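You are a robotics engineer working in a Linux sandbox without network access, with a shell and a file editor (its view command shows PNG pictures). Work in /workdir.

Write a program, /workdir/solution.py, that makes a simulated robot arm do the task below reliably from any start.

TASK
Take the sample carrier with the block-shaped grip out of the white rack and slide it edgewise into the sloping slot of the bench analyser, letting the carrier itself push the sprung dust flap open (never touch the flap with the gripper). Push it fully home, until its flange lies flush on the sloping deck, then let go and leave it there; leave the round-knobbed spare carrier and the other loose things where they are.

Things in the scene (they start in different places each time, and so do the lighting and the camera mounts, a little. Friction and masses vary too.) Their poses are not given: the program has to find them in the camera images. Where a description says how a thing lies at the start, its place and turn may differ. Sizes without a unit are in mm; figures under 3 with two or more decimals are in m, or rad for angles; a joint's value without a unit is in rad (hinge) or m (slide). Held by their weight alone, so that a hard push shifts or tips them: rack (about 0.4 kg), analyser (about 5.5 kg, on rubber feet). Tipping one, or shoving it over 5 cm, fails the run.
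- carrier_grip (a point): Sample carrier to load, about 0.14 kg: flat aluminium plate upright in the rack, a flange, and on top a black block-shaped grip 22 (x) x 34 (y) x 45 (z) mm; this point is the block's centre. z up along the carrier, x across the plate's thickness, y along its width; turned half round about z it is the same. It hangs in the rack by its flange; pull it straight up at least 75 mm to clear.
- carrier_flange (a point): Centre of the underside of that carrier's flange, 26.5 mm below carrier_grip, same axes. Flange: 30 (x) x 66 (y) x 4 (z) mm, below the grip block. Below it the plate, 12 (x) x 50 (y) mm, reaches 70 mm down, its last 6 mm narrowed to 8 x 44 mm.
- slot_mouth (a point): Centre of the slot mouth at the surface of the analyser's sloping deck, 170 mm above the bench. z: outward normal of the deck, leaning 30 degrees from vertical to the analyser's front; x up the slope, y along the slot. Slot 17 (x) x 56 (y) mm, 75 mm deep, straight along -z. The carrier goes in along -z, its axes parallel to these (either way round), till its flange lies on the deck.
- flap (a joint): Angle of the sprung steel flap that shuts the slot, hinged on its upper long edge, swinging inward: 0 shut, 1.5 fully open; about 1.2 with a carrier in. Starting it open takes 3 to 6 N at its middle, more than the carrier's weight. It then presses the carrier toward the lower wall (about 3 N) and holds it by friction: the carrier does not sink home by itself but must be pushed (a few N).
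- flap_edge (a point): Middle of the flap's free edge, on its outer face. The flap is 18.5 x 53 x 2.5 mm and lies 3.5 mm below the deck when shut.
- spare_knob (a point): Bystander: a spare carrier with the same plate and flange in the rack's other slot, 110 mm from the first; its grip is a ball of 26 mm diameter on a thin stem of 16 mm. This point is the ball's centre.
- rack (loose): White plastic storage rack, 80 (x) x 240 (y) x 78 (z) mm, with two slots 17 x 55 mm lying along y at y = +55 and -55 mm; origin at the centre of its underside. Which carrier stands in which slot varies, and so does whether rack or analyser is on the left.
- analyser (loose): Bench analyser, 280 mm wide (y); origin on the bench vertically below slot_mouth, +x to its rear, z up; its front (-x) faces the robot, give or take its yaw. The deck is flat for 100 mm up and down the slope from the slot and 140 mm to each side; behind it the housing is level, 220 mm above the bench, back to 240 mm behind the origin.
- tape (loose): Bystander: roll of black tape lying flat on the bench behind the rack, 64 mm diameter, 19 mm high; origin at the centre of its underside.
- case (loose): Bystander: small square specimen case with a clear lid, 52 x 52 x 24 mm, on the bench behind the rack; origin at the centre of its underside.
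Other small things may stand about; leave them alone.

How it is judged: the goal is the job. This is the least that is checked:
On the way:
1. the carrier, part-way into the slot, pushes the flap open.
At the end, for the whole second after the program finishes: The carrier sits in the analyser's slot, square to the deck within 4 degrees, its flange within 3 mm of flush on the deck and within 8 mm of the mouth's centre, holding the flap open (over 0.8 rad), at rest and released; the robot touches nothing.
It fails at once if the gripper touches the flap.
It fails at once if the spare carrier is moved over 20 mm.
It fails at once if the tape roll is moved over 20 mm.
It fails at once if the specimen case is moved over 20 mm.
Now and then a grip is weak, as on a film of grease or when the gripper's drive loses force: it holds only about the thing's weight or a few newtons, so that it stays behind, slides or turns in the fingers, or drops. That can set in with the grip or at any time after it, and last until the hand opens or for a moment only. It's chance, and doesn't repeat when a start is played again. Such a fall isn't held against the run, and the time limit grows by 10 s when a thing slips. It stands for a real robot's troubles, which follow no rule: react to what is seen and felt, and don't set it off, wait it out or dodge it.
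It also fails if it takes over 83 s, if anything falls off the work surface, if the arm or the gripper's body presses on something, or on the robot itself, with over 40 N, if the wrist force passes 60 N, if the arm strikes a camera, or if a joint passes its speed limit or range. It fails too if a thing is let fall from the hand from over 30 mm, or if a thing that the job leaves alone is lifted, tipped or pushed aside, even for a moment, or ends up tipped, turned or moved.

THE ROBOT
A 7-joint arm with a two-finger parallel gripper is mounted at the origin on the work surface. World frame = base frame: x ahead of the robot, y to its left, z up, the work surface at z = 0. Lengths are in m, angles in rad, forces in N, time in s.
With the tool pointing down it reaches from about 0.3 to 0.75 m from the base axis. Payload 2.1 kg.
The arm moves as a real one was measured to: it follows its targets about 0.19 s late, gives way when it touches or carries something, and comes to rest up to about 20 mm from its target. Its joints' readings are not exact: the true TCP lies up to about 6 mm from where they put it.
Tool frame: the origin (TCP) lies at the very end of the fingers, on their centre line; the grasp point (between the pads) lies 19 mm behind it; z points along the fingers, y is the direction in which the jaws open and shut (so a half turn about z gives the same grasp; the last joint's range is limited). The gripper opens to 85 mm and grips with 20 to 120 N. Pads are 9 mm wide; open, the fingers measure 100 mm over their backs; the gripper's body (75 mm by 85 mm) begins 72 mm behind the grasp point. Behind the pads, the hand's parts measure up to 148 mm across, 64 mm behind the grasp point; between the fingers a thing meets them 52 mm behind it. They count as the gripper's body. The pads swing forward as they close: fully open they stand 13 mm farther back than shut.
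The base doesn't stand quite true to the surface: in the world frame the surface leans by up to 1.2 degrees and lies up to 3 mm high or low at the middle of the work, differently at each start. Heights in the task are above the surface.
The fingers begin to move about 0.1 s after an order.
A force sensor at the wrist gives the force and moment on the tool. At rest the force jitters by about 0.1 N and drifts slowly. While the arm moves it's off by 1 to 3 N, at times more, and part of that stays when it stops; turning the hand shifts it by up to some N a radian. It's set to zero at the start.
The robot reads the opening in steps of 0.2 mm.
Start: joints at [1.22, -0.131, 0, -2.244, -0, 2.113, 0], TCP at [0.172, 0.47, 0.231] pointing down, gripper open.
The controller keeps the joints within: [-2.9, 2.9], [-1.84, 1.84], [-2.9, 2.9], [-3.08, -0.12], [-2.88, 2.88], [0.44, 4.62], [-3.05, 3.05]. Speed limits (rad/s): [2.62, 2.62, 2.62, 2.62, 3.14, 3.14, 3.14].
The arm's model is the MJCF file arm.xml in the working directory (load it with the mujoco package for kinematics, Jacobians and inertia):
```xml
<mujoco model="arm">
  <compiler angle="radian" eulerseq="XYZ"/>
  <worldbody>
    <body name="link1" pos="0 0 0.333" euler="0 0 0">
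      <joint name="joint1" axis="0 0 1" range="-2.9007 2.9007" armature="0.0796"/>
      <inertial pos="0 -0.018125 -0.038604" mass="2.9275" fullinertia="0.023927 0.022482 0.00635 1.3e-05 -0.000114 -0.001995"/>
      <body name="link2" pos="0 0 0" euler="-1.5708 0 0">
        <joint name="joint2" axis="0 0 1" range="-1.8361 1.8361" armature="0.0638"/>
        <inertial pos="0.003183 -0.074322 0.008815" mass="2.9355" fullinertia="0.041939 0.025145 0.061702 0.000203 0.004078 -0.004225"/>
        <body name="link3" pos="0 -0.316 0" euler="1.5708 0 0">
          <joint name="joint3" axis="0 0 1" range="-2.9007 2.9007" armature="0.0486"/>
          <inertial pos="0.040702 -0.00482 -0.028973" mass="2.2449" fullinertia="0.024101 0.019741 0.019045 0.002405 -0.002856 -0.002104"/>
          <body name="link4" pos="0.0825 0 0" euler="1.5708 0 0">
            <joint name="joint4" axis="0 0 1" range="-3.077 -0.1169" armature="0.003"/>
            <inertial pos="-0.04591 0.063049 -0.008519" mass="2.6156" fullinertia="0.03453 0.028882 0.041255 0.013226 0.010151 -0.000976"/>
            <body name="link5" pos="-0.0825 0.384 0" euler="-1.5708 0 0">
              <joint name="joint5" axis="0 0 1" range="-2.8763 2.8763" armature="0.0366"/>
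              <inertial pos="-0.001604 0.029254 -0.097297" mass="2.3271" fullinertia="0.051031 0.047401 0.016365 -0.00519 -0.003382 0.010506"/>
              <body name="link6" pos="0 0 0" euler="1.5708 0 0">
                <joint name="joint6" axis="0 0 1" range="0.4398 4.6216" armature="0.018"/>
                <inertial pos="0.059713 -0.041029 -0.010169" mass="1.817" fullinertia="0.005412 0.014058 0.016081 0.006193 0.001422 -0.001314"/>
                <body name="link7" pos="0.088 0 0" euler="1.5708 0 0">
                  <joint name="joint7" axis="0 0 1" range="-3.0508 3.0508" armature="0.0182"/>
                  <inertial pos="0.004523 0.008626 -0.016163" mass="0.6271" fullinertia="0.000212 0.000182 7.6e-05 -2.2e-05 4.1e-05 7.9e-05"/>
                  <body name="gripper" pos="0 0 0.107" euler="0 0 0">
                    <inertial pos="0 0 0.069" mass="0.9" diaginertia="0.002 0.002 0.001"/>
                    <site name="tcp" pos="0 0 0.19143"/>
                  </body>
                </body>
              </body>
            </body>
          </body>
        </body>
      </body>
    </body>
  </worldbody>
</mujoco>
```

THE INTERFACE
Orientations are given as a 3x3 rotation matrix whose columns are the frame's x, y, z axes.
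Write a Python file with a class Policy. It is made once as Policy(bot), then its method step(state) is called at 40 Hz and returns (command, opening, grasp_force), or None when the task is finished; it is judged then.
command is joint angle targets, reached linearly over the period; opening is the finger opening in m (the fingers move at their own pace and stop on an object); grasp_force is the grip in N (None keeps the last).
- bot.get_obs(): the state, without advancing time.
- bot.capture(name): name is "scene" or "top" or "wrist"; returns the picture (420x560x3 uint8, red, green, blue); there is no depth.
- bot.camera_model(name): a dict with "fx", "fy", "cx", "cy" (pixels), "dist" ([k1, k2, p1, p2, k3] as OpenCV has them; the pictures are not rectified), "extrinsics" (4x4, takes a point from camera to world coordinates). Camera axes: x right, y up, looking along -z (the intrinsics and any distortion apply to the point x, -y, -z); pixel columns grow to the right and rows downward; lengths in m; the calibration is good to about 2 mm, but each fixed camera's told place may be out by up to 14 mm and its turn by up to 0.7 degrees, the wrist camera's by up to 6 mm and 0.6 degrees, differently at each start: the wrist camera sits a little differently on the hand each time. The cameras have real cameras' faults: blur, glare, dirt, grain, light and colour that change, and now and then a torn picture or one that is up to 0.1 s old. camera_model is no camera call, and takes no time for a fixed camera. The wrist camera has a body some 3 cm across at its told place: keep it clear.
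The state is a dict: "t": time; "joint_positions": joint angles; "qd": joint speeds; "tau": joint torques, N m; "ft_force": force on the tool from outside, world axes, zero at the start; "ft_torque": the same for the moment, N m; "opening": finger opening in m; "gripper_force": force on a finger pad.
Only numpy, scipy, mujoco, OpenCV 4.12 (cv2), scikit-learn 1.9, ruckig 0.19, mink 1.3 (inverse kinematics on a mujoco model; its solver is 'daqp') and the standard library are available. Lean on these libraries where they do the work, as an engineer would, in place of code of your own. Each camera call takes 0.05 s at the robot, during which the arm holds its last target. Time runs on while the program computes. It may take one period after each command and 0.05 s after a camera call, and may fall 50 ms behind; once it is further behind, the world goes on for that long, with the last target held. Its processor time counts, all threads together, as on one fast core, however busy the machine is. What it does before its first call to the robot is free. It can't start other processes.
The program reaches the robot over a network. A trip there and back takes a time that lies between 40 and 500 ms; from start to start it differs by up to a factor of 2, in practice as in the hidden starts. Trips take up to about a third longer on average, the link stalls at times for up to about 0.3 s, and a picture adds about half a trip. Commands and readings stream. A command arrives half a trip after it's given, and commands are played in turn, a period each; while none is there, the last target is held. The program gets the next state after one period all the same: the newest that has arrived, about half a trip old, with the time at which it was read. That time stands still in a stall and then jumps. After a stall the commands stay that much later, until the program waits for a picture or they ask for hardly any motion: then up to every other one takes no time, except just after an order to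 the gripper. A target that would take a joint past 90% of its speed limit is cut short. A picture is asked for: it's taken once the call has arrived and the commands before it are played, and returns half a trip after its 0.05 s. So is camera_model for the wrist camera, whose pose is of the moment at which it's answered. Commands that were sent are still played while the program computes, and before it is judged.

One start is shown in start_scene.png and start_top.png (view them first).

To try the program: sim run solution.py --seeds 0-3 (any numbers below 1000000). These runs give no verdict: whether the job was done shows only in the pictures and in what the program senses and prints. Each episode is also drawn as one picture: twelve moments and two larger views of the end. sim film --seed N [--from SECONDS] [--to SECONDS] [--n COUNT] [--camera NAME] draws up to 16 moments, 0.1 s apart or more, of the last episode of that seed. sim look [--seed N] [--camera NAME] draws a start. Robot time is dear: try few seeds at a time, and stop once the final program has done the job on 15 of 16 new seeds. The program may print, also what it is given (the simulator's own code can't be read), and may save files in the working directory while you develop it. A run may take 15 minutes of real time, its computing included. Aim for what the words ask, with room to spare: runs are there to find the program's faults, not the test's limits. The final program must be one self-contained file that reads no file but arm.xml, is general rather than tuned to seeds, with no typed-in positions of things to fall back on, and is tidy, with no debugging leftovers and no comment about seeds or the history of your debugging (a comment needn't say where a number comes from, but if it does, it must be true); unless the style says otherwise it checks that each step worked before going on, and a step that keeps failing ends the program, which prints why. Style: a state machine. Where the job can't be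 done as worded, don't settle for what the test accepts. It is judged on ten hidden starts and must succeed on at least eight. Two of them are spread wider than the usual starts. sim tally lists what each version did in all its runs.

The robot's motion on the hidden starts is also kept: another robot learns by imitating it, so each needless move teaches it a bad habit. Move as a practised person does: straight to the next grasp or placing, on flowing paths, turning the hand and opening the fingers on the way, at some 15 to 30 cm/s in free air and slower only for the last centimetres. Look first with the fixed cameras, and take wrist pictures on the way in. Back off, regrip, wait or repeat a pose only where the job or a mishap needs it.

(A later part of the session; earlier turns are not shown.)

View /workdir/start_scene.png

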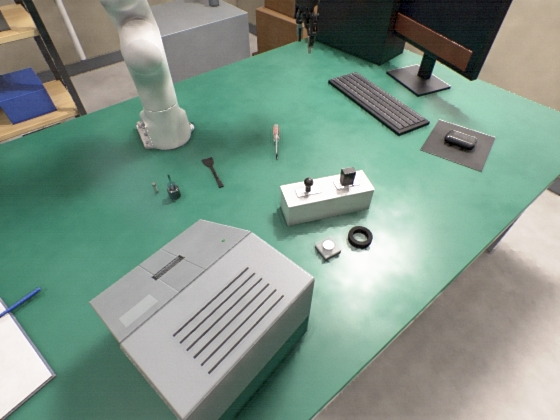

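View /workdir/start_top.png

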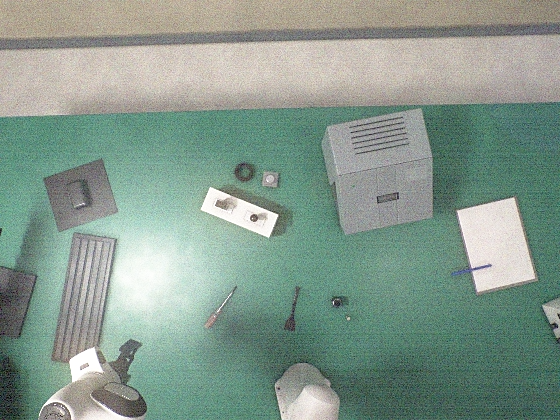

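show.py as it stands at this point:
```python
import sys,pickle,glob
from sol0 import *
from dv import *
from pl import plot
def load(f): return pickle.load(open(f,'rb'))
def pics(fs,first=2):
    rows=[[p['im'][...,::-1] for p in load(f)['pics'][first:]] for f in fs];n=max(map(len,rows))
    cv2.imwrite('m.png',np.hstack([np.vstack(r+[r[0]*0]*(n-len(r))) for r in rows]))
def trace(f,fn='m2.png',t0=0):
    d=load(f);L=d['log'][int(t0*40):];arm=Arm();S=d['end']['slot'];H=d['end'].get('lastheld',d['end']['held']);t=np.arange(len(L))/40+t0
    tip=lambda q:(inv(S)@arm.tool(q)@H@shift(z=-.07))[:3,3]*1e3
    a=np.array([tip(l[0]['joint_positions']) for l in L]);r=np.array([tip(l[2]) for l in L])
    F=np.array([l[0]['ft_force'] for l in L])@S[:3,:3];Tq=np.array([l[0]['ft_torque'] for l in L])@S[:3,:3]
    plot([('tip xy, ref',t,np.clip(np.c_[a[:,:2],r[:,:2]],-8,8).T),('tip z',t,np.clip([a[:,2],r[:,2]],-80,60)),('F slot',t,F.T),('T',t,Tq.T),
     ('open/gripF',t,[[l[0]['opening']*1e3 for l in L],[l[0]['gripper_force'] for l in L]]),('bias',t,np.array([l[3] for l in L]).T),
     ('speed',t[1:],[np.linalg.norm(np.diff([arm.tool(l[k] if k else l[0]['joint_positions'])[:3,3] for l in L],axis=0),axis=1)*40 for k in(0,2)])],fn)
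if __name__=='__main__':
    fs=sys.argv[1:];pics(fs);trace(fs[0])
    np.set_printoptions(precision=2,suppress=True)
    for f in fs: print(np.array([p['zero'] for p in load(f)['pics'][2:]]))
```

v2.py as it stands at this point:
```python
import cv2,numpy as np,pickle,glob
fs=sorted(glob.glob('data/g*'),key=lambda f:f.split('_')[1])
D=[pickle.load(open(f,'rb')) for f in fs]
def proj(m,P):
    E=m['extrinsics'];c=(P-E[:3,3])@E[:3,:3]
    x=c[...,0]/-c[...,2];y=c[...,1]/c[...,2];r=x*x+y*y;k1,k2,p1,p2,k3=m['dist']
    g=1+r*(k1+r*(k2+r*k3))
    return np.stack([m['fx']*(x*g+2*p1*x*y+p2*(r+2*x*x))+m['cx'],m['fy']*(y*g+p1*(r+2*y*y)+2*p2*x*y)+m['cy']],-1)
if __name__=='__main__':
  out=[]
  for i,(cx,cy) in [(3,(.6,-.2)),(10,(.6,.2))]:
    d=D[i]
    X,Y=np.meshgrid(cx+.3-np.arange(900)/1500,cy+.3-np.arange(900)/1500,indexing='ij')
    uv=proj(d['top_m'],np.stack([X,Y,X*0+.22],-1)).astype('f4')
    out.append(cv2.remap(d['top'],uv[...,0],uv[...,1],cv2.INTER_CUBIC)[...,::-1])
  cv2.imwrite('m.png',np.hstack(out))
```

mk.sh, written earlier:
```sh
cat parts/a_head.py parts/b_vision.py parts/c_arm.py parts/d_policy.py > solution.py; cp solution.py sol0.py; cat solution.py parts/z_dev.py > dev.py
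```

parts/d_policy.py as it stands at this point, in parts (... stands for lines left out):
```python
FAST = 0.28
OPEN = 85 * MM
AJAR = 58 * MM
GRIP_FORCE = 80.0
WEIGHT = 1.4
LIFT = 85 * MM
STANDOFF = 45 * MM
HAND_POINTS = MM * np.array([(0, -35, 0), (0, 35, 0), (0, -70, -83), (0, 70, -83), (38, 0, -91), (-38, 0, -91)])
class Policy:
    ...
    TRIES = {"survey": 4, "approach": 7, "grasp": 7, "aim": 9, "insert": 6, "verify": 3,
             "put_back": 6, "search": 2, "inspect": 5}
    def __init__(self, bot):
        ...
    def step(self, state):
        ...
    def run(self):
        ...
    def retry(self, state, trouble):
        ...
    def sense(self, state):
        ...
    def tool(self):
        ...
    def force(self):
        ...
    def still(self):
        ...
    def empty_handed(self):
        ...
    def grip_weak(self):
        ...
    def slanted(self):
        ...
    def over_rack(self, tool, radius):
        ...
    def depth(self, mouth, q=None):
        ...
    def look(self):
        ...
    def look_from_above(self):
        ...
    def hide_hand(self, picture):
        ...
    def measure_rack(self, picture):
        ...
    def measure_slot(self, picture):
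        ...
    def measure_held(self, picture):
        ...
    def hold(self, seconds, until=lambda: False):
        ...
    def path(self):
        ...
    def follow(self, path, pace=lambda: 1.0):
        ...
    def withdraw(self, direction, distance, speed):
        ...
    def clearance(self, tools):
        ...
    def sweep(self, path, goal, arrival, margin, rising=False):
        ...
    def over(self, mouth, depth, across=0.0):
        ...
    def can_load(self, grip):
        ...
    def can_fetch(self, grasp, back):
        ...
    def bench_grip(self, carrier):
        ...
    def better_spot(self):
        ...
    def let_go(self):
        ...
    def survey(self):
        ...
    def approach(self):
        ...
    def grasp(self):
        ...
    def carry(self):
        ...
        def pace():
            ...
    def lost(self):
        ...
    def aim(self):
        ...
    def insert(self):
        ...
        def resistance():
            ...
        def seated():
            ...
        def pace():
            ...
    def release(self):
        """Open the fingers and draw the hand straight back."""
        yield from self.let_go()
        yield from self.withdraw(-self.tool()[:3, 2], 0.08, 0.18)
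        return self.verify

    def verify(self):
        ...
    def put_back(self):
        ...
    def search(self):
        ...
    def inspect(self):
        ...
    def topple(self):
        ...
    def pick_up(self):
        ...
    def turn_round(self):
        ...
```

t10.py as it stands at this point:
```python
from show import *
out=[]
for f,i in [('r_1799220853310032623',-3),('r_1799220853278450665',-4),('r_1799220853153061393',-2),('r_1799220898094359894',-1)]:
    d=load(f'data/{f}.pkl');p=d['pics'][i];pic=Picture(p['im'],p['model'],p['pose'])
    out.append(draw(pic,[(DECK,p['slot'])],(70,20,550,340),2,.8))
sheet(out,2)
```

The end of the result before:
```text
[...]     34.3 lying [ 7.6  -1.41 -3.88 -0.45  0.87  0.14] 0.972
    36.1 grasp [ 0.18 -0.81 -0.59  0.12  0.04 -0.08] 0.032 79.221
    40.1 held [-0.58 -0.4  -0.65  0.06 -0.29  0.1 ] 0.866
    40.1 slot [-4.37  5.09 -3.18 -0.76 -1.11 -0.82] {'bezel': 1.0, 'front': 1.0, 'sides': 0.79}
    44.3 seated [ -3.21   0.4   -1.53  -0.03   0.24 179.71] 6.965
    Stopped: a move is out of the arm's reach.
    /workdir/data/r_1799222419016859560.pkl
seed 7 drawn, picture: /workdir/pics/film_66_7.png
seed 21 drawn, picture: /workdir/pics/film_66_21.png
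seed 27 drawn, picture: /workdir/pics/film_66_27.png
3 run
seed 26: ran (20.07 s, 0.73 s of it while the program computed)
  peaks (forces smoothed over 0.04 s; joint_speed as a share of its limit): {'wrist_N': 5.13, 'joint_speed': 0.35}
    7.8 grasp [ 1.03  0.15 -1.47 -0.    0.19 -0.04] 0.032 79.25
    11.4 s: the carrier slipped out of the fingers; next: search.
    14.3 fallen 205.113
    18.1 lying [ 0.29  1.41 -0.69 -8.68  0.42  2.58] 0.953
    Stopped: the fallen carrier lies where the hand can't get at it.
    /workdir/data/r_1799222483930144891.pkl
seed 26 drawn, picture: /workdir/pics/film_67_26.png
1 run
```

```bash
cd /workdir; python - <<'E'
s=open('parts/d_policy.py').read()
a="yield from self.withdraw(-self.tool()[:3, 2], 0.08, 0.18)";assert a in s
s=s.replace(a,"yield from self.withdraw(self.slot[:3, 2], 0.08, 0.18)");open('parts/d_policy.py','w').write(s)
E
sh mk.sh; python - <<'E'
from show import *
for f in('r_1799222419026963729','r_1799222483930144891'):
    d=load(f'data/{f}.pkl');e=d['end'];p=Policy(None)
    for k in('slot','rack','side','mount','carrier'):setattr(p,k,e[k])
    P=d['pics'][0];top=Picture(P['im'],P['model'],P['pose']);E=pose(find_rack(top)[:3,3]-p.rack[:3,3]);sp=p.carrier@inv(LYING);print(sp[:2,3],[p.can_load(g) for g in BENCH_GRIPS],p.can_fetch(p.carrier@TURNING_GRIP,.06))
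    for t in(90,-90,135,-135,180,45,-45):
        s=sp@shift(x=-.01)@pose(rotvec=UP*np.radians(t))@shift(x=.01);print(t,round(clutter(top,E@s),3),p.can_fetch(s@LYING@TURNING_GRIP,.06),p.bench_grip(s@LYING) is not None)
E
cat parts/d_policy.py
```

```text
[ 0.23409331 -0.00286173] [True, True, True, True, True] False
90 0.228 False True
-90 0.207 False False
135 0.28 False True
-135 0.13 False True
180 0.146 False True
45 0.134 False True
-45 0.27 False False
[0.30818906 0.03165458] [True, True, True, True, True] False
90 0.11 True True
-90 0.096 True True
135 0.1 True True
-135 0.104 True True
180 0.104 True True
45 0.115 False False
-45 0.09 False False

# ----------------------------------------------------------------------------- the job

FAST = 0.28
OPEN = 85 * MM
AJAR = 58 * MM
GRIP_FORCE = 80.0
WEIGHT = 1.4
LIFT = 85 * MM
STANDOFF = 45 * MM
HAND_POINTS = MM * np.array([(0, -35, 0), (0, 35, 0), (0, -70, -83), (0, 70, -83), (38, 0, -91), (-38, 0, -91)])


class Policy:
    """A state machine: each state is a generator that yields motion and returns the next state.

    survey > approach > grasp > carry > aim > insert > release > verify

    A jam leads back to aim. A weak grip or a bad slip leads to put_back and a new grasp.
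    A carrier that has fallen on the bench is fetched by search > inspect > pick_up > grasp,
    with topple first if it stands on its edge, and turn_round if it points the wrong way.
    A state entered more often than TRIES allows ends the program.
    """

    TRIES = {"survey": 4, "approach": 7, "grasp": 7, "aim": 9, "insert": 6, "verify": 3,
             "put_back": 6, "search": 2, "inspect": 5}

    def __init__(self, bot):
        self.bot = bot
        self.arm = Arm()
        self.state = self.q = self.command = None
        self.recent = deque(maxlen=6)
        self.opening = OPEN
        self.push = np.zeros(3)
        self.free = True
        self.wrist = self.mount = None
        self.start = self.first_look = self.top_error = None
        self.rack = self.side = self.slot = None
        self.carrier = self.place = self.spot = self.new_spot = None
        self.grip, self.held = TOP_GRIP, None
        self.jams, self.seated = 0, False
        self.trouble = None
        self.machine = self.run()

    def step(self, state):
        self.sense(state)
        motion = next(self.machine, None)
        if motion is None:
            return None
        self.q = motion[0]
        self.command = self.arm.target(*motion, self.push)
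        return self.command, self.opening, GRIP_FORCE

    def run(self):
        self.q = self.command = self.start = self.state["joint_positions"]
        visits = Counter()
        state = self.survey
        try:
            while state:
                name = state.__name__
                visits[name] += 1
                if visits[name] > self.TRIES.get(name, np.inf):
                    raise Failure(f"{name} keeps failing; the last trouble: {self.trouble}")
                state = yield from state()
            print("Done: the carrier is home in the analyser.")
        except Failure as why:
            print(f"Stopped: {why}.")

    def retry(self, state, trouble):
        self.trouble = trouble
        print(f"{self.state['t']:.1f} s: {trouble}; next: {state.__name__}.")
        return state

    # Senses

    def sense(self, state):
        self.state = state
        self.arm.observe(state, self.free)
        if not self.recent or state["t"] > self.recent[-1]["t"]:
            self.recent.append(state)

    def tool(self):
        return self.arm.tool(self.state["joint_positions"])

    def force(self):
        return np.median([state["ft_force"] for state in list(self.recent)[-3:]], axis=0)

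    def still(self):
        return np.linalg.norm(self.tool()[:3, 3] - self.arm.tool(self.recent[0]["joint_positions"])[:3, 3]) < 0.4 * MM

    def empty_handed(self):
        return self.state["opening"] < GRIP_WIDTH - 8 * MM

    def grip_weak(self):
        return max(state["gripper_force"] for state in list(self.recent)[-2:]) < 0.7 * GRIP_FORCE

    def slanted(self):
        return self.grip is not TOP_GRIP

    def over_rack(self, tool, radius):
        return self.place == "rack" and np.linalg.norm(offset(self.rack @ shift(y=self.side), tool)[:2]) < radius

    def depth(self, mouth, q=None):
        """How far the held carrier's tip is inside a slot, by the readings or at q."""
        tool = self.tool() if q is None else self.arm.tool(q)
        return -apply(inv(mouth) @ tool @ self.held, (0, 0, -PLATE_LENGTH))[2]

    def look(self):
        """Take a wrist picture at rest, and plan on from where the arm really is."""
        yield from self.hold(0.1)
        image = self.bot.capture("wrist")
        self.sense(self.bot.get_obs())
        self.arm.zero_torques(self.state, self.command)
        self.q = self.state["joint_positions"]
        return Picture(image, self.wrist, self.tool() @ self.mount)

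    def look_from_above(self):
        model = self.bot.camera_model("top")
        return Picture(self.bot.capture("top"), model, model["extrinsics"] @ FLIP)

    def hide_hand(self, picture):
        """Leave out what the hand's knuckles and the held carrier cover in a wrist picture."""
        picture.hide([(130, 310), (540, 310), (560, 420), (30, 420)])
        if self.held is not None:
            for corners in CARRIER_BOXES:
                picture.hide(picture.project(apply(self.tool() @ self.held, corners)))

    def measure_rack(self, picture):
        self.hide_hand(picture)
        guesses = picture.nearer_and_farther(self.rack, sorted(range(-24, 25, 6), key=abs))
        rack, match = picture.locate(RACK, guesses, (60, 60), (20, 20, 15, 1, 1, 4), 3, self.rack)
        dbg('rack', offset(self.rack, rack), match)
        found = match["sides"] > 0.55 and match["ends"] > 0.4
        if found:
            self.rack = rack
        return found

    def measure_slot(self, picture):
        self.hide_hand(picture)
        guesses = picture.nearer_and_farther(self.slot, sorted(range(-20, 21, 5), key=abs))
        slot, match = picture.locate(DECK, guesses, (45, 45), (20, 20, 15, 1, 1, 3), 3, self.slot)
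        dbg('slot', offset(self.slot, slot), match)
        found = match["sides"] > 0.45 and match["sides"] + max(match["front"], match["bezel"]) > 1.35
        if found:
            self.slot = slot
        return found

    def measure_held(self, picture):
        """Update the carrier's pose in the hand; returns how far its tip has moved, or None."""
        expected = self.tool() @ self.held
        carrier, match = find_in_hand(picture, expected, CARRIER_FACE if self.slanted() else HELD_CARRIER)
        dbg('held', offset(expected, carrier), match)
        if match < 0.55:
            return None
        self.held = inv(self.tool()) @ carrier
        tip = (0, 0, -PLATE_LENGTH)
        return np.linalg.norm((apply(inv(expected) @ carrier, tip) - tip) * (1, 1, 0.5))

    # Motion

    def hold(self, seconds, until=lambda: False):
        for _ in range(round(seconds / DT)):
            if until():
                return True
            yield self.q, np.zeros(7), np.zeros(7)
        return until()

    def path(self):
        return Path(self.arm.tool(self.q))

    def follow(self, path, pace=lambda: 1.0):
        """Follow a path at the share of its speed that `pace` asks for; False if it asks for 0."""
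        motion = path.motion(self.arm, self.q)
        progress, rate, stopping = 0.0, 1.0, False
        while progress < len(motion) - 1:
            wanted = pace()
            stopping = stopping or wanted == 0
            change = np.clip((0.0 if stopping else wanted) - rate, -0.1, 0.1)
            rate += change
            if rate < 0.01:
                break
            i = int(progress)
            q, qd, qdd = motion[i] + (motion[i + 1] - motion[i]) * (progress - i)
            yield q, qd * rate, qdd * rate ** 2 + qd * change / DT
            progress += rate
        return not stopping

    def withdraw(self, direction, distance, speed):
        path = self.path()
        yield from self.follow(path.line(pose(direction * distance) @ path.poses[0], speed))

    def clearance(self, tools):
        """Least distance from hand and carrier to analyser, rack and spare, for each tool pose."""
        points = [*HAND_POINTS, self.mount[:3, 3] + (0, 0, 15 * MM)]
        if self.held is not None:
            points += [*apply(self.held, np.vstack(CARRIER_BOXES[:2]))]
        points = np.array([apply(T, points) for T in tools])
        x, y, z = np.moveaxis(apply(SLOT_IN_ANALYSER @ inv(self.slot), points), 2, 0)
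        analyser = np.max([apply(inv(self.slot), points)[..., 2], z - HOUSING_TOP, abs(y) - 0.14, -0.1 - x, x - 0.24], 0)
        x, y, z = np.moveaxis(apply(inv(self.rack), points), 2, 0)
        rack = np.max([abs(x) - 0.04, abs(y) - 0.12, z], 0)
        spare = np.max([abs(x) - 0.015, abs(y + self.side) - 0.015, z - 0.046], 0)
        return np.min([analyser, rack, spare], 0).min(1)

    def sweep(self, path, goal, arrival, margin, rising=False):
        """Extend a path to `goal` by the lowest arc that keeps clear, coming in along -arrival.

        The arc bows outward where a straight way would pass close to the arm's base.
        """
        start = path.poses[-1]
        a, b = start[:3, 3], goal[:3, 3]
        span = np.linalg.norm(b - a)
        postures = self.arm.solve(start, self.q, self.q), self.arm.posture(goal)
        if postures[1] is None:
            raise Failure("a pose is out of the arm's reach")
        # On a long turn the short way round may run into the last joint's limit.
        turn = max(abs(postures[1][6] - postures[0][6]), np.linalg.norm(offset(start, goal)[3:]))
        turning = self.arm if turn > 2 else None
        leave = UP * (max(b[2] - a[2], 0) / 2 + min(span / 4, 0.04)) if rising else (b - a) / 4
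        radii = np.linalg.norm(np.linspace(a, b, 20)[:, :2], axis=1)
        bow = max(min(radii[0], radii[-1], 0.36) - radii.min(), 0)
        arcs = []
        for rise in np.arange(0, 0.25, 0.02):
            controls = [a + leave + UP * rise, b + arrival * (min(span / 4, 0.05) + rise)]
            if bow > 0.01:
                controls.insert(1, np.mean(controls, 0) + unit((unit(a) + unit(b)) * (1, 1, 0)) * bow * 3)
            tools = np.array(Path(start).curve(controls, goal, FAST, postures, turning).poses)
            room = self.clearance(tools)
            near_ends = [room[i] + 0.25 * np.linalg.norm(tools[:, :3, 3] - end, axis=1) - 3 * MM
                         for i, end in ((0, a), (-1, b))]
            shortfall = (np.minimum(margin, np.min(near_ends, 0)) - room).max()
            arcs.append((shortfall + 0.05 * rise, room[1:-1].min(), controls))
            if shortfall <= 0:
                break
        _, room, controls = min(arcs, key=lambda arc: arc[0])
        dbg('rise', len(arcs), room)
        if room < 0:
            raise Failure("there is no clear way for the hand")
        return path.curve(controls, goal, FAST, postures, turning)

    def over(self, mouth, depth, across=0.0):
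        """The tool pose that puts the held carrier's tip at a depth in a slot.

        With a slanted grip it goes into the analyser the other way round, to keep the hand upright.
        """
        carrier = mouth @ shift(x=across, z=PLATE_LENGTH - depth)
        return (carrier @ HALF_TURN if self.slanted() and mouth is self.slot else carrier) @ inv(self.held)

    def can_load(self, grip):
        """Whether the arm can make the stroke into the analyser with this grip, with some reach to spare."""
        slot = self.slot @ shift(x=-10 * MM) if grip is TOP_GRIP else self.slot @ HALF_TURN
        heights = (0, PLATE_LENGTH, PLATE_LENGTH + STANDOFF)
        return all(self.arm.posture(slot @ shift(z=z) @ grip) is not None for z in heights)

    def can_fetch(self, grasp, back):
        """Whether the hand can come in to a grasp on the bench from `back` away, and lift."""
        way = [grasp @ shift(z=-back), grasp, shift(z=LIFT) @ grasp]
        return self.clearance(way).min() > 8 * MM and all(self.arm.posture(T) is not None for T in way)

    def bench_grip(self, carrier):
        """A grip on a fallen carrier that also works at the slot, and how far back to start; or None."""
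        return next(((grip, back) for back in (60 * MM, 35 * MM) for grip in BENCH_GRIPS
                     if self.can_fetch(carrier @ grip, back) and self.can_load(grip)), None)

    def better_spot(self):
        """The fallen carrier's spot, turned about its middle so that it can be gripped for loading."""
        for turn in np.radians((90, -90, 135, -135, 180, 45, -45)):
            spot = self.spot @ shift(x=-10 * MM) @ pose(rotvec=UP * turn) @ shift(x=10 * MM)
            if (clutter(self.first_look, self.top_error @ spot) < 0.03
                    and self.can_fetch(spot @ LYING @ TURNING_GRIP, 60 * MM) and self.bench_grip(spot @ LYING)):
                return spot
        raise Failure("the fallen carrier lies where the hand can't get at it")

    def let_go(self):
        self.q = self.state["joint_positions"]
        self.opening, self.held = AJAR, None
        self.push, self.arm.load = np.zeros(3), np.zeros(3)
        yield from self.hold(0.3)

    # States

    def survey(self):
        """Find rack and analyser from above, and the wrist camera's true place from the fingers."""
        yield from self.hold(DT)
        top = self.first_look = self.look_from_above()
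        self.slot, self.rack = find_analyser(top), find_rack(top)
        if self.slot is None or self.rack is None:
            return self.retry(self.survey, "the top camera doesn't show both rack and analyser")
        self.side = max((RACK_SLOT_Y, -RACK_SLOT_Y), key=lambda y: blockiness(top, self.rack @ shift(y=y)))

        self.wrist = self.bot.camera_model("wrist")
        self.sense(self.bot.get_obs())
        told = inv(self.tool()) @ self.wrist["extrinsics"] @ FLIP
        picture = Picture(self.bot.capture("wrist"), self.wrist, told)
        hand, match = picture.locate(FINGERS, picture.nearer_and_farther(np.eye(4), (0, -2, 2, -4, 4, -6, 6)),
                                     (22, 22), (4, 4, 4, 0.3, 0.3, 0.3), keep=3, prior=np.eye(4))
        dbg('fingers', offset(np.eye(4), hand), match)
        if match["finger"] < 0.55:
            return self.retry(self.survey, "the wrist camera doesn't show the fingers")
        self.mount = inv(hand) @ told
        return self.approach

    def approach(self):
        """Go over the carrier in the rack and measure it."""
        self.opening, self.free = AJAR, True
        # The camera sits to one side of the hand; from here it has the whole rack in view.
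        goal = self.rack @ shift(y=max(self.side, -35 * MM), z=0.10) @ TOP_GRIP
        yield from self.follow(self.sweep(self.path(), goal, UP, 50 * MM))
        picture = yield from self.look()
        rough = self.rack
        if not self.measure_rack(picture):
            return self.retry(self.approach, "the wrist camera doesn't show the rack")
        if self.top_error is None:
            # The top camera's error is much the same everywhere on the bench.
            self.top_error = pose(rough[:3, 3] - self.rack[:3, 3])
            self.slot = inv(self.top_error) @ self.slot

        sides = (self.side, -self.side) if self.carrier is None else (self.side,)
        fits = {y: picture.locate(STANDING_CARRIER, [self.rack @ shift(y=y)], (4, 4), (2, 2, 0.5, 0.2, 0.2, 3))
                for y in sides}
        side = max(fits, key=lambda y: fits[y][1]["block"])
        carrier, match = fits[side]
        dbg('standing', offset(self.rack @ shift(y=side), carrier), [f[1] for f in fits.values()])
        if match["block"] < 0.5:
            return self.retry(self.approach if self.carrier is None else self.search,
                              "the carrier doesn't show in the rack")
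        if side != self.side:
            self.side = side
            return self.retry(self.approach, "the block grip is in the other slot")
        self.carrier, self.place = carrier, "rack"
        self.grip = TOP_GRIP if self.can_load(TOP_GRIP) or not self.can_load(LEANING_GRIP) else LEANING_GRIP
        return self.grasp

    def grasp(self):
        """Come down around the grip block, close on it and feel that the grip is firm."""
        goal = self.carrier @ self.grip
        path = self.path()
        height = -offset(goal, path.poses[0])[2]
        if height > 55 * MM:
            path.curve([apply(goal, (0, 0, -(height + 45 * MM) / 2))], goal @ shift(z=-45 * MM), 0.2)
        if height > 20 * MM:
            path.line(goal @ shift(z=-15 * MM), 0.15)
            yield from self.follow(path.line(goal, 0.06))
        self.opening, self.free = 0.0, False
        yield from self.hold(2.0, until=lambda: self.empty_handed() or self.state["gripper_force"] > 5)
        yield from self.hold(0.3, until=lambda: not self.grip_weak())
        dbg('grasp', offset(goal, self.tool()), self.state['opening'], self.state['gripper_force'])
        if abs(self.state["opening"] - GRIP_WIDTH) > 5 * MM:
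            yield from self.let_go()
            yield from self.withdraw(-goal[:3, 2], 0.07, 0.15)
            again = {"rack": self.approach, "analyser": self.verify, "bench": self.pick_up}[self.place]
            return self.retry(again, "the fingers missed the grip")
        if self.grip_weak():
            self.opening = AJAR
            yield from self.hold(2.0, until=lambda: self.state["opening"] > GRIP_WIDTH + 8 * MM)
            return self.retry(self.grasp, "the grip is weak")
        # The pads centre and square the block; the rest is as it stood.
        x, _, z, _, turn, _ = offset(inv(self.grip), inv(self.tool()) @ self.carrier)
        self.held = inv(self.grip) @ pose((x, 0, z), (0, turn, 0))
        self.jams, self.seated = 0, False
        if self.grip is TURNING_GRIP:
            return self.turn_round
        return self.insert if self.place == "analyser" else self.carry

    def carry(self):
        """Draw the carrier straight out of the rack, or off the bench, and swing it over the slot."""
        self.arm.load = -WEIGHT * UP
        path = self.path()
        start = path.poses[0]
        path.line(pose(self.rack[:3, 2] * LIFT) @ start, 0.16)
        self.sweep(path, self.over(self.slot, -STANDOFF, 3 * MM), self.slot[:3, 2], 35 * MM, rising=True)

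        def pace():
            self.free = np.linalg.norm(self.tool()[:3, 3] - start[:3, 3]) > PLATE_LENGTH
            stop = self.empty_handed() or self.grip_weak() and self.over_rack(self.arm.tool(self.q), 30 * MM)
            return 0.0 if stop else 1.0

        if (yield from self.follow(path, pace)):
            return self.aim
        return self.lost if self.empty_handed() else self.retry(self.put_back, "the grip has gone weak")

    def lost(self):
        """The fingers have closed on nothing: look where the carrier is likely to be."""
        tool = self.tool()
        in_slot = np.linalg.norm(offset(self.slot, tool)[:2]) < 20 * MM and self.depth(self.slot) > -35 * MM
        self.opening, self.held = AJAR, None
        self.push, self.arm.load = np.zeros(3), np.zeros(3)
        if in_slot:
            yield from self.withdraw(self.slot[:3, 2], 0.05, 0.15)
            again = self.verify
        elif self.over_rack(tool, 50 * MM):
            again = self.approach
        elif self.place == "bench" and np.linalg.norm(offset(self.carrier @ self.grip, tool)[:3]) < 0.1:
            again = self.inspect
        else:
            again = self.search
        return self.retry(again, "the carrier slipped out of the fingers")

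    def aim(self):
        """Measure the slot and the carrier in the hand in one picture."""
        self.free = True
        picture = yield from self.look()
        if self.empty_handed():
            return self.lost
        slip = self.measure_held(picture)
        if not self.measure_slot(picture) or slip is None:
            goal = self.over(self.slot, -STANDOFF - 10 * MM, 8 * MM)
            yield from self.follow(self.path().line(goal, 0.1))
            return self.retry(self.aim, "slot and carrier don't both show clearly")
        if slip < 2 * MM:
            return self.insert

        _, _, slide, _, turn, _ = offset(inv(self.grip), self.held)
        goal = self.over(self.slot, -20 * MM)
        if abs(turn) > np.radians(15) or slide < -22 * MM or self.arm.posture(self.over(self.slot, PLATE_LENGTH)) is None:
            return self.retry(self.put_back, "the carrier has slipped too far in the fingers")
        yield from self.follow(self.path().line(goal, 0.1))
        return self.retry(self.aim, "the carrier has slipped in the fingers")

    def insert(self):
        """Push the flap open with the plate, slide home, and feel the flange land."""
        slot, normal = self.slot, self.slot[:3, 2]
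        across = (0.0, -1.2 * MM, 1.2 * MM)[self.jams % 3]
        path, start = self.path(), self.depth(slot, self.q)
        if start < -15 * MM:
            path.curve([self.over(slot, (start - 10 * MM) / 2, across)[:3, 3]], self.over(slot, -10 * MM, across), 0.09)
        if start < 0:
            path.line(self.over(slot, -2 * MM, across), 0.04).line(self.over(slot, 8 * MM, across), 0.02)
        # The flap presses the plate onto the lower wall. The path runs on past the seat, in
        # case the grip gives, but keeps the fingertips above the deck.
        if start < 58 * MM:
            path.line(self.over(slot, 62 * MM, -2 * MM), 0.06)
        beyond = max(offset(slot, self.over(slot, PLATE_LENGTH))[2] - 2 * MM, 3 * MM)
        path.line(self.over(slot, PLATE_LENGTH, -2 * MM), 0.025)
        path.line(self.over(slot, PLATE_LENGTH + beyond, -2 * MM), 0.005)
        zero = self.force()

        def resistance():
            return (self.force() - zero) @ normal

        def seated():
            return self.depth(slot) > 64 * MM and resistance() > 6 and self.still()

        def pace():
            depth, planned = self.depth(slot), self.depth(slot, self.q)
            self.free = depth < -4 * MM
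            self.push = -normal * np.interp(planned / MM, (2, 6, 14, 24), (0, 6, 6, 3))
            if self.empty_handed() or seated() or resistance() > 17:
                return 0.0
            return 0.35 if planned > 8 * MM > depth else 1.0

        yield from self.follow(path, pace)
        for _ in range(60):
            if seated() or self.empty_handed() or self.depth(slot) < 55 * MM and resistance() > 12:
                break
            self.push = self.push - normal * 4 * DT
            yield from self.hold(DT)
        dbg('seated', offset(slot, self.tool() @ self.held), resistance())
        if self.empty_handed():
            return self.lost
        if seated():
            self.seated = True
            return self.release

        self.jams += 1
        self.q, self.push = self.state["joint_positions"], np.zeros(3)
        yield from self.withdraw(normal, self.depth(slot) + 25 * MM, 0.08)
        return self.retry(self.put_back if self.jams == 3 else self.aim, "the carrier jammed in the slot")

    def release(self):
        """Open the fingers and draw the hand straight back."""
        yield from self.let_go()
        yield from self.withdraw(self.slot[:3, 2], 0.08, 0.18)
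        return self.verify

    def verify(self):
        """See that the carrier stands flush in the slot; if it stands proud, push it again."""
        self.free = True
        picture = yield from self.look()
        carrier, match = find_in_slot(picture, self.slot)
        dbg('final', offset(self.slot, carrier), match)
        if match < 0.45:
            return self.retry(self.verify if self.seated else self.search, "the carrier doesn't show in the slot")
        if self.seated and offset(self.slot, carrier)[2] < 6 * MM:
            return None
        self.carrier, self.place = carrier, "analyser"
        return self.retry(self.grasp, "the carrier stands proud of the deck")

    def put_back(self):
        """Stand the carrier in the rack again, to grip it afresh."""
        if self.place != "rack":
            raise Failure(f"{self.trouble}, and this grip can't stand it in the rack")
        mouth = self.rack @ shift(y=self.side)
        if not self.over_rack(self.tool(), 15 * MM) or self.depth(mouth, self.q) < 5 * MM:
            self.free = True
            goal = self.over(mouth, -20 * MM)
            yield from self.follow(self.sweep(self.path(), goal, UP, 30 * MM),
                                   lambda: 0.0 if self.empty_handed() else 1.0)
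            picture = yield from self.look()
            if self.empty_handed():
                return self.lost
            slip = self.measure_held(picture)
            self.measure_rack(picture)
            mouth = self.rack @ shift(y=self.side)
            if slip is not None and slip > 8 * MM:
                return self.retry(self.put_back, "the carrier is still slipping")
        path = self.path()
        if self.depth(mouth, self.q) < 0:
            path.line(self.over(mouth, -5 * MM), 0.05).line(self.over(mouth, 12 * MM), 0.025)
        if self.depth(mouth, self.q) < 55 * MM:
            path.line(self.over(mouth, 60 * MM), 0.06)
        zero = self.force()
        self.free = False
        yield from self.follow(path.line(self.over(mouth, PLATE_LENGTH + 1 * MM), 0.03),
                               lambda: 0.0 if (self.force() - zero)[2] > 6 or self.empty_handed() else 1.0)
        yield from self.hold(1.0, until=lambda: self.depth(mouth) > 65 * MM)
        if self.depth(mouth) < 45 * MM and not self.empty_handed():
            self.q = self.state["joint_positions"]
            yield from self.withdraw(UP, max(self.depth(mouth), 0) + 20 * MM, 0.08)
            return self.retry(self.put_back, "the carrier caught on the rack")
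        yield from self.let_go()
        yield from self.withdraw(-self.tool()[:3, 2], 0.06, 0.18)
        return self.approach

    def search(self):
        """Clear the top camera's view and find what has appeared on the bench."""
        self.free = True
        yield from self.follow(self.sweep(self.path(), self.arm.tool(self.start), UP, 50 * MM, rising=True))
        spot = find_fallen(self.first_look, self.look_from_above(), self.top_error @ self.rack)
        if spot is None:
            return self.retry(self.search, "the carrier doesn't show on the bench")
        self.spot = inv(self.top_error) @ spot @ shift(z=-FALLEN_PATTERN.height)
        return self.inspect

    def inspect(self):
        """See from above how the fallen carrier lies."""
        self.opening, self.free = AJAR, True
        x, y = self.spot[:2, 3] * max(1.0, 0.32 / np.linalg.norm(self.spot[:2, 3]))
        goal = pose((x, y, HOUSING_TOP + 0.04), UP * np.arctan2(y, x)) @ FLIP
        yield from self.follow(self.sweep(self.path(), goal, UP, 50 * MM, rising=True))
        picture = yield from self.look()
        self.hide_hand(picture)
        spots = [self.spot @ pose(rotvec=UP * np.radians(end + turn)) for end in (0, 180) for turn in range(-30, 31, 6)]
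        for rest, then in ((LYING, self.pick_up), (ON_EDGE, self.topple)):
            carrier, match = find_on_bench(picture, [spot @ rest for spot in spots], 55, rest is ON_EDGE)
            dbg('lying', offset(self.spot @ rest, carrier), match)
            if match > 0.68:
                self.carrier, self.place, self.spot = carrier, "bench", carrier @ inv(rest)
                return then
        return self.retry(self.inspect, "the fallen carrier can't be made out")

    def topple(self):
        """Tip a carrier that stands on its edge over onto bare bench, with the closed fingers."""
        base = self.carrier @ inv(ON_EDGE)
        crowded = {way: clutter(self.first_look, self.top_error @ base @ shift(y=way * 45 * MM)) for way in (-1, 1)}
        way = min(crowded, key=crowded.get)
        block = base @ shift(x=26 * MM, z=42 * MM)
        block = (block if block[:3, 0] @ self.tool()[:3, 0] > 0 else block @ HALF_TURN) @ FLIP
        beside, through = (pose(base[:3, 1] * way * y * MM) @ block for y in (-30, 22))
        dbg('topple', crowded, self.clearance([beside, through]).min())
        if crowded[way] > 0.08 or self.clearance([beside, through]).min() < 8 * MM:
            raise Failure("the fallen carrier stands on its edge with no room to tip it over")
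        self.opening = 0.0
        path = self.sweep(self.path(), beside @ shift(z=-20 * MM), UP, 30 * MM)
        yield from self.follow(path.line(beside, 0.08).line(through, 0.04))
        self.spot = base @ shift(y=way * 45 * MM)
        return self.inspect

    def pick_up(self):
        """Come in to the fallen carrier's grip block, and measure it again from there."""
        self.grip, back = self.bench_grip(self.carrier) or (TURNING_GRIP, 60 * MM)
        if self.grip is TURNING_GRIP:
            self.new_spot = self.better_spot()
        goal = self.carrier @ self.grip @ shift(z=-back)
        self.free = True
        yield from self.follow(self.sweep(self.path(), goal, -goal[:3, 2], 30 * MM))
        picture = yield from self.look()
        self.hide_hand(picture)
        carrier, match = find_on_bench(picture, picture.nearer_and_farther(self.carrier, (0, -4, 4, -8, 8)), 20)
        dbg('lying', offset(self.carrier, carrier), match)
        if match < 0.55:
            return self.retry(self.inspect, "the fallen carrier doesn't show from close by")
        self.carrier = carrier
        return self.grasp

    def turn_round(self):
        """Lift the fallen carrier, turn it and lay it down again."""
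        goal = shift(z=2 * MM) @ self.new_spot @ LYING @ inv(self.held)
        path = self.path()
        path.line(shift(z=LIFT) @ path.poses[0], 0.16)
        self.sweep(path, shift(z=LIFT) @ goal, UP, 20 * MM).line(shift(z=15 * MM) @ goal, 0.16).line(goal, 0.04)
        if not (yield from self.follow(path, lambda: 0.0 if self.empty_handed() else 1.0)):
            return self.lost
        self.opening, self.held, self.spot = AJAR, None, self.new_spot
        yield from self.hold(0.3)
        return self.inspect
```

```bash
cd /workdir; python - <<'E'
def rep(a,b):
    global s
    assert s.count(a)==1,(s.count(a),a)
    s=s.replace(a,b)
s=open('parts/d_policy.py').read()
rep("        yield from self.hold(0.3, until=lambda: not self.grip_weak())\n",'''        touched = self.state["t"]
        yield from self.hold(1.0, until=lambda: not self.grip_weak() or self.state["t"] > touched + 0.2)
''')
rep("self.depth(slot) > 64 * MM and resistance() > 6 and","self.depth(slot) > 65 * MM and resistance() > 7 and")
rep('''        for _ in range(round(seconds / DT)):
            if until():
                return True
            yield self.q, np.zeros(7), np.zeros(7)
        return until()''','''        for _ in range(round(seconds / DT)):
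            if until():
                break
            yield self.q, np.zeros(7), np.zeros(7)''')
open('parts/d_policy.py','w').write(s)
E
sh mk.sh; python - <<'E'
from show import *
from v2 import D
import sol0
def sc(p):
    plan=VENT_PATTERN.plan_view(p,np.log(p.image.mean(2)+10));a,x=VENT_PATTERN.find(np.clip(plan-cv2.medianBlur(plan,5),-.3,.05));r,y=RACK_PATTERN.find(RACK_PATTERN.plan_view(p,p.image[...,0].copy()));return a,x,r,y
for d in D:
    A,B=[sc(Picture(d[k],d[k+'_m'],d[k+'_m']['extrinsics']@FLIP)) for k in('top','scene')]
    print(np.round([A[1],B[1],np.linalg.norm(A[0][:2,3]-B[0][:2,3]),A[3],B[3],np.linalg.norm(A[2][:2,3]-B[2][:2,3])],3))
S=np.array([sc(Picture(P['im'],P['model'],P['pose']))[1::2] for P in(load(f)['pics'][0] for f in glob.glob('data/r_*'))]);print(S.min(0))
E
cat > parts/z_weak.py <<'E'
_P2=Policy
class Policy(_P2):
    k=0
    def step(s,st):
        r=super().step(st)
        if r is None: return r
        if s.k==0 and s.held is not None and np.linalg.norm(s.arm.tool(s.q)[:3,3]-s.slot[:3,3])<.15 and s.depth(s.slot,s.q)>DEPTH: s.k=1
        if s.k==1 and r[1]>0: s.k=2
        if s.k==1:
            r=(r[0],GAP,r[2])
            if len(s.log)%20==0: print('  pad',round(st['gripper_force'],1),st['opening'])
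        return r
E
(cat dev.py; echo "DEPTH=-.008;GAP=.0339"; cat parts/z_weak.py) > dev2.py; sim run dev2.py --seeds 25 | grep -v -e ' rise ' -e 'fingers \['
```

```text
[0.926 0.9   0.032 0.86  0.614 0.029]
[0.85  0.894 0.022 0.872 0.781 0.008]
[0.827 0.542 0.029 0.921 0.842 0.023]
[0.825 0.762 0.013 0.909 0.653 0.051]
[0.888 0.803 0.015 0.883 0.651 0.624]
[0.892 0.879 0.013 0.903 0.518 0.227]
[0.884 0.865 0.008 0.889 0.698 0.013]
[0.678 0.813 0.018 0.909 0.626 0.01 ]
[0.873 0.883 0.016 0.874 0.762 0.018]
[0.832 0.918 0.024 0.877 0.573 0.548]
[0.807 0.843 0.017 0.915 0.793 0.008]
[0.856 0.838 0.017 0.786 0.638 0.409]
[0.62496686 0.85112035]
seed 25: ran (25.57 s, 0.58 s of it while the program computed)
  peaks (forces smoothed over 0.04 s; joint_speed as a share of its limit): {'wrist_N': 19.05, 'joint_speed': 0.3}
  printed:
    5.4 rack [10.99 -2.33  6.83 -0.66  0.48 -0.75] {'ends': 1.0, 'sides': 0.98}
    5.4 standing [ 0.21  0.57 -0.04  0.01 -0.06 -0.02] [{'block': 1.0, 'flange': 0.97}, {'block': 0.31, 'flange': 0.83}]
    7.4 grasp [ 0.66  0.39 -0.91 -0.06  0.09 -0.03] 0.032 81.566
    11.0 held [ 0.85 -0.8  -1.03 -0.    0.38 -0.04] 0.885
    11.0 slot [  9.47  -5.26 -10.37  -0.43   0.79   0.49] {'bezel': 1.0, 'front': 0.91, 'sides': 1.0}
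      pad 79.5 0.031920000000000004
      pad 3.4 0.033896
      pad 4.4 0.033896
      pad 6.1 0.033896
      pad 5.1 0.033896
      pad 3.6 0.033896
      pad 3.7 0.033896
    15.4 seated [-5.27 -1.4  -1.42 -0.12  0.65  0.03] 0.406
      pad 3.7 0.033896
      pad 3.5 0.033896
      pad 3.5 0.033896
      pad 3.5 0.033896
    17.0 s: the carrier jammed in the slot; next: aim.
    17.6 held [2.16 0.37 5.03 0.02 0.47 0.01] 0.885
    17.6 slot [-0.64  0.47 -0.03 -0.04  0.22  0.  ] {'bezel': 1.0, 'front': 0.88, 'sides': 1.0}
      pad 3.5 0.033896
    18.3 s: the carrier has slipped in the fingers; next: aim.
    18.9 held [-0.07  0.04  0.07  0.06 -0.05 -0.01] 0.863
    18.9 slot [-0.16  0.23  0.24  0.16 -0.44  0.06] {'bezel': 1.0, 'front': 0.88, 'sides': 0.93}
      pad 3.5 0.033896
      pad 3.5 0.033896
      pad 3.5 0.033896
      pad 3.8 0.033896
      pad 3.6 0.033896
      pad 3.6 0.033896
      pad 6.5 0.033896
    22.2 seated [-2.13 -0.42 -0.58 -0.09  0.01  0.05] 7.431
    24.1 final [-2.57 -0.49 -0.05  0.01 -0.08 -0.05] 0.983
    Done: the carrier is home in the analyser.
    /workdir/data/r_1799222588674365248.pkl
seed 25 drawn, picture: /workdir/pics/film_68_25.png
1 run
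```

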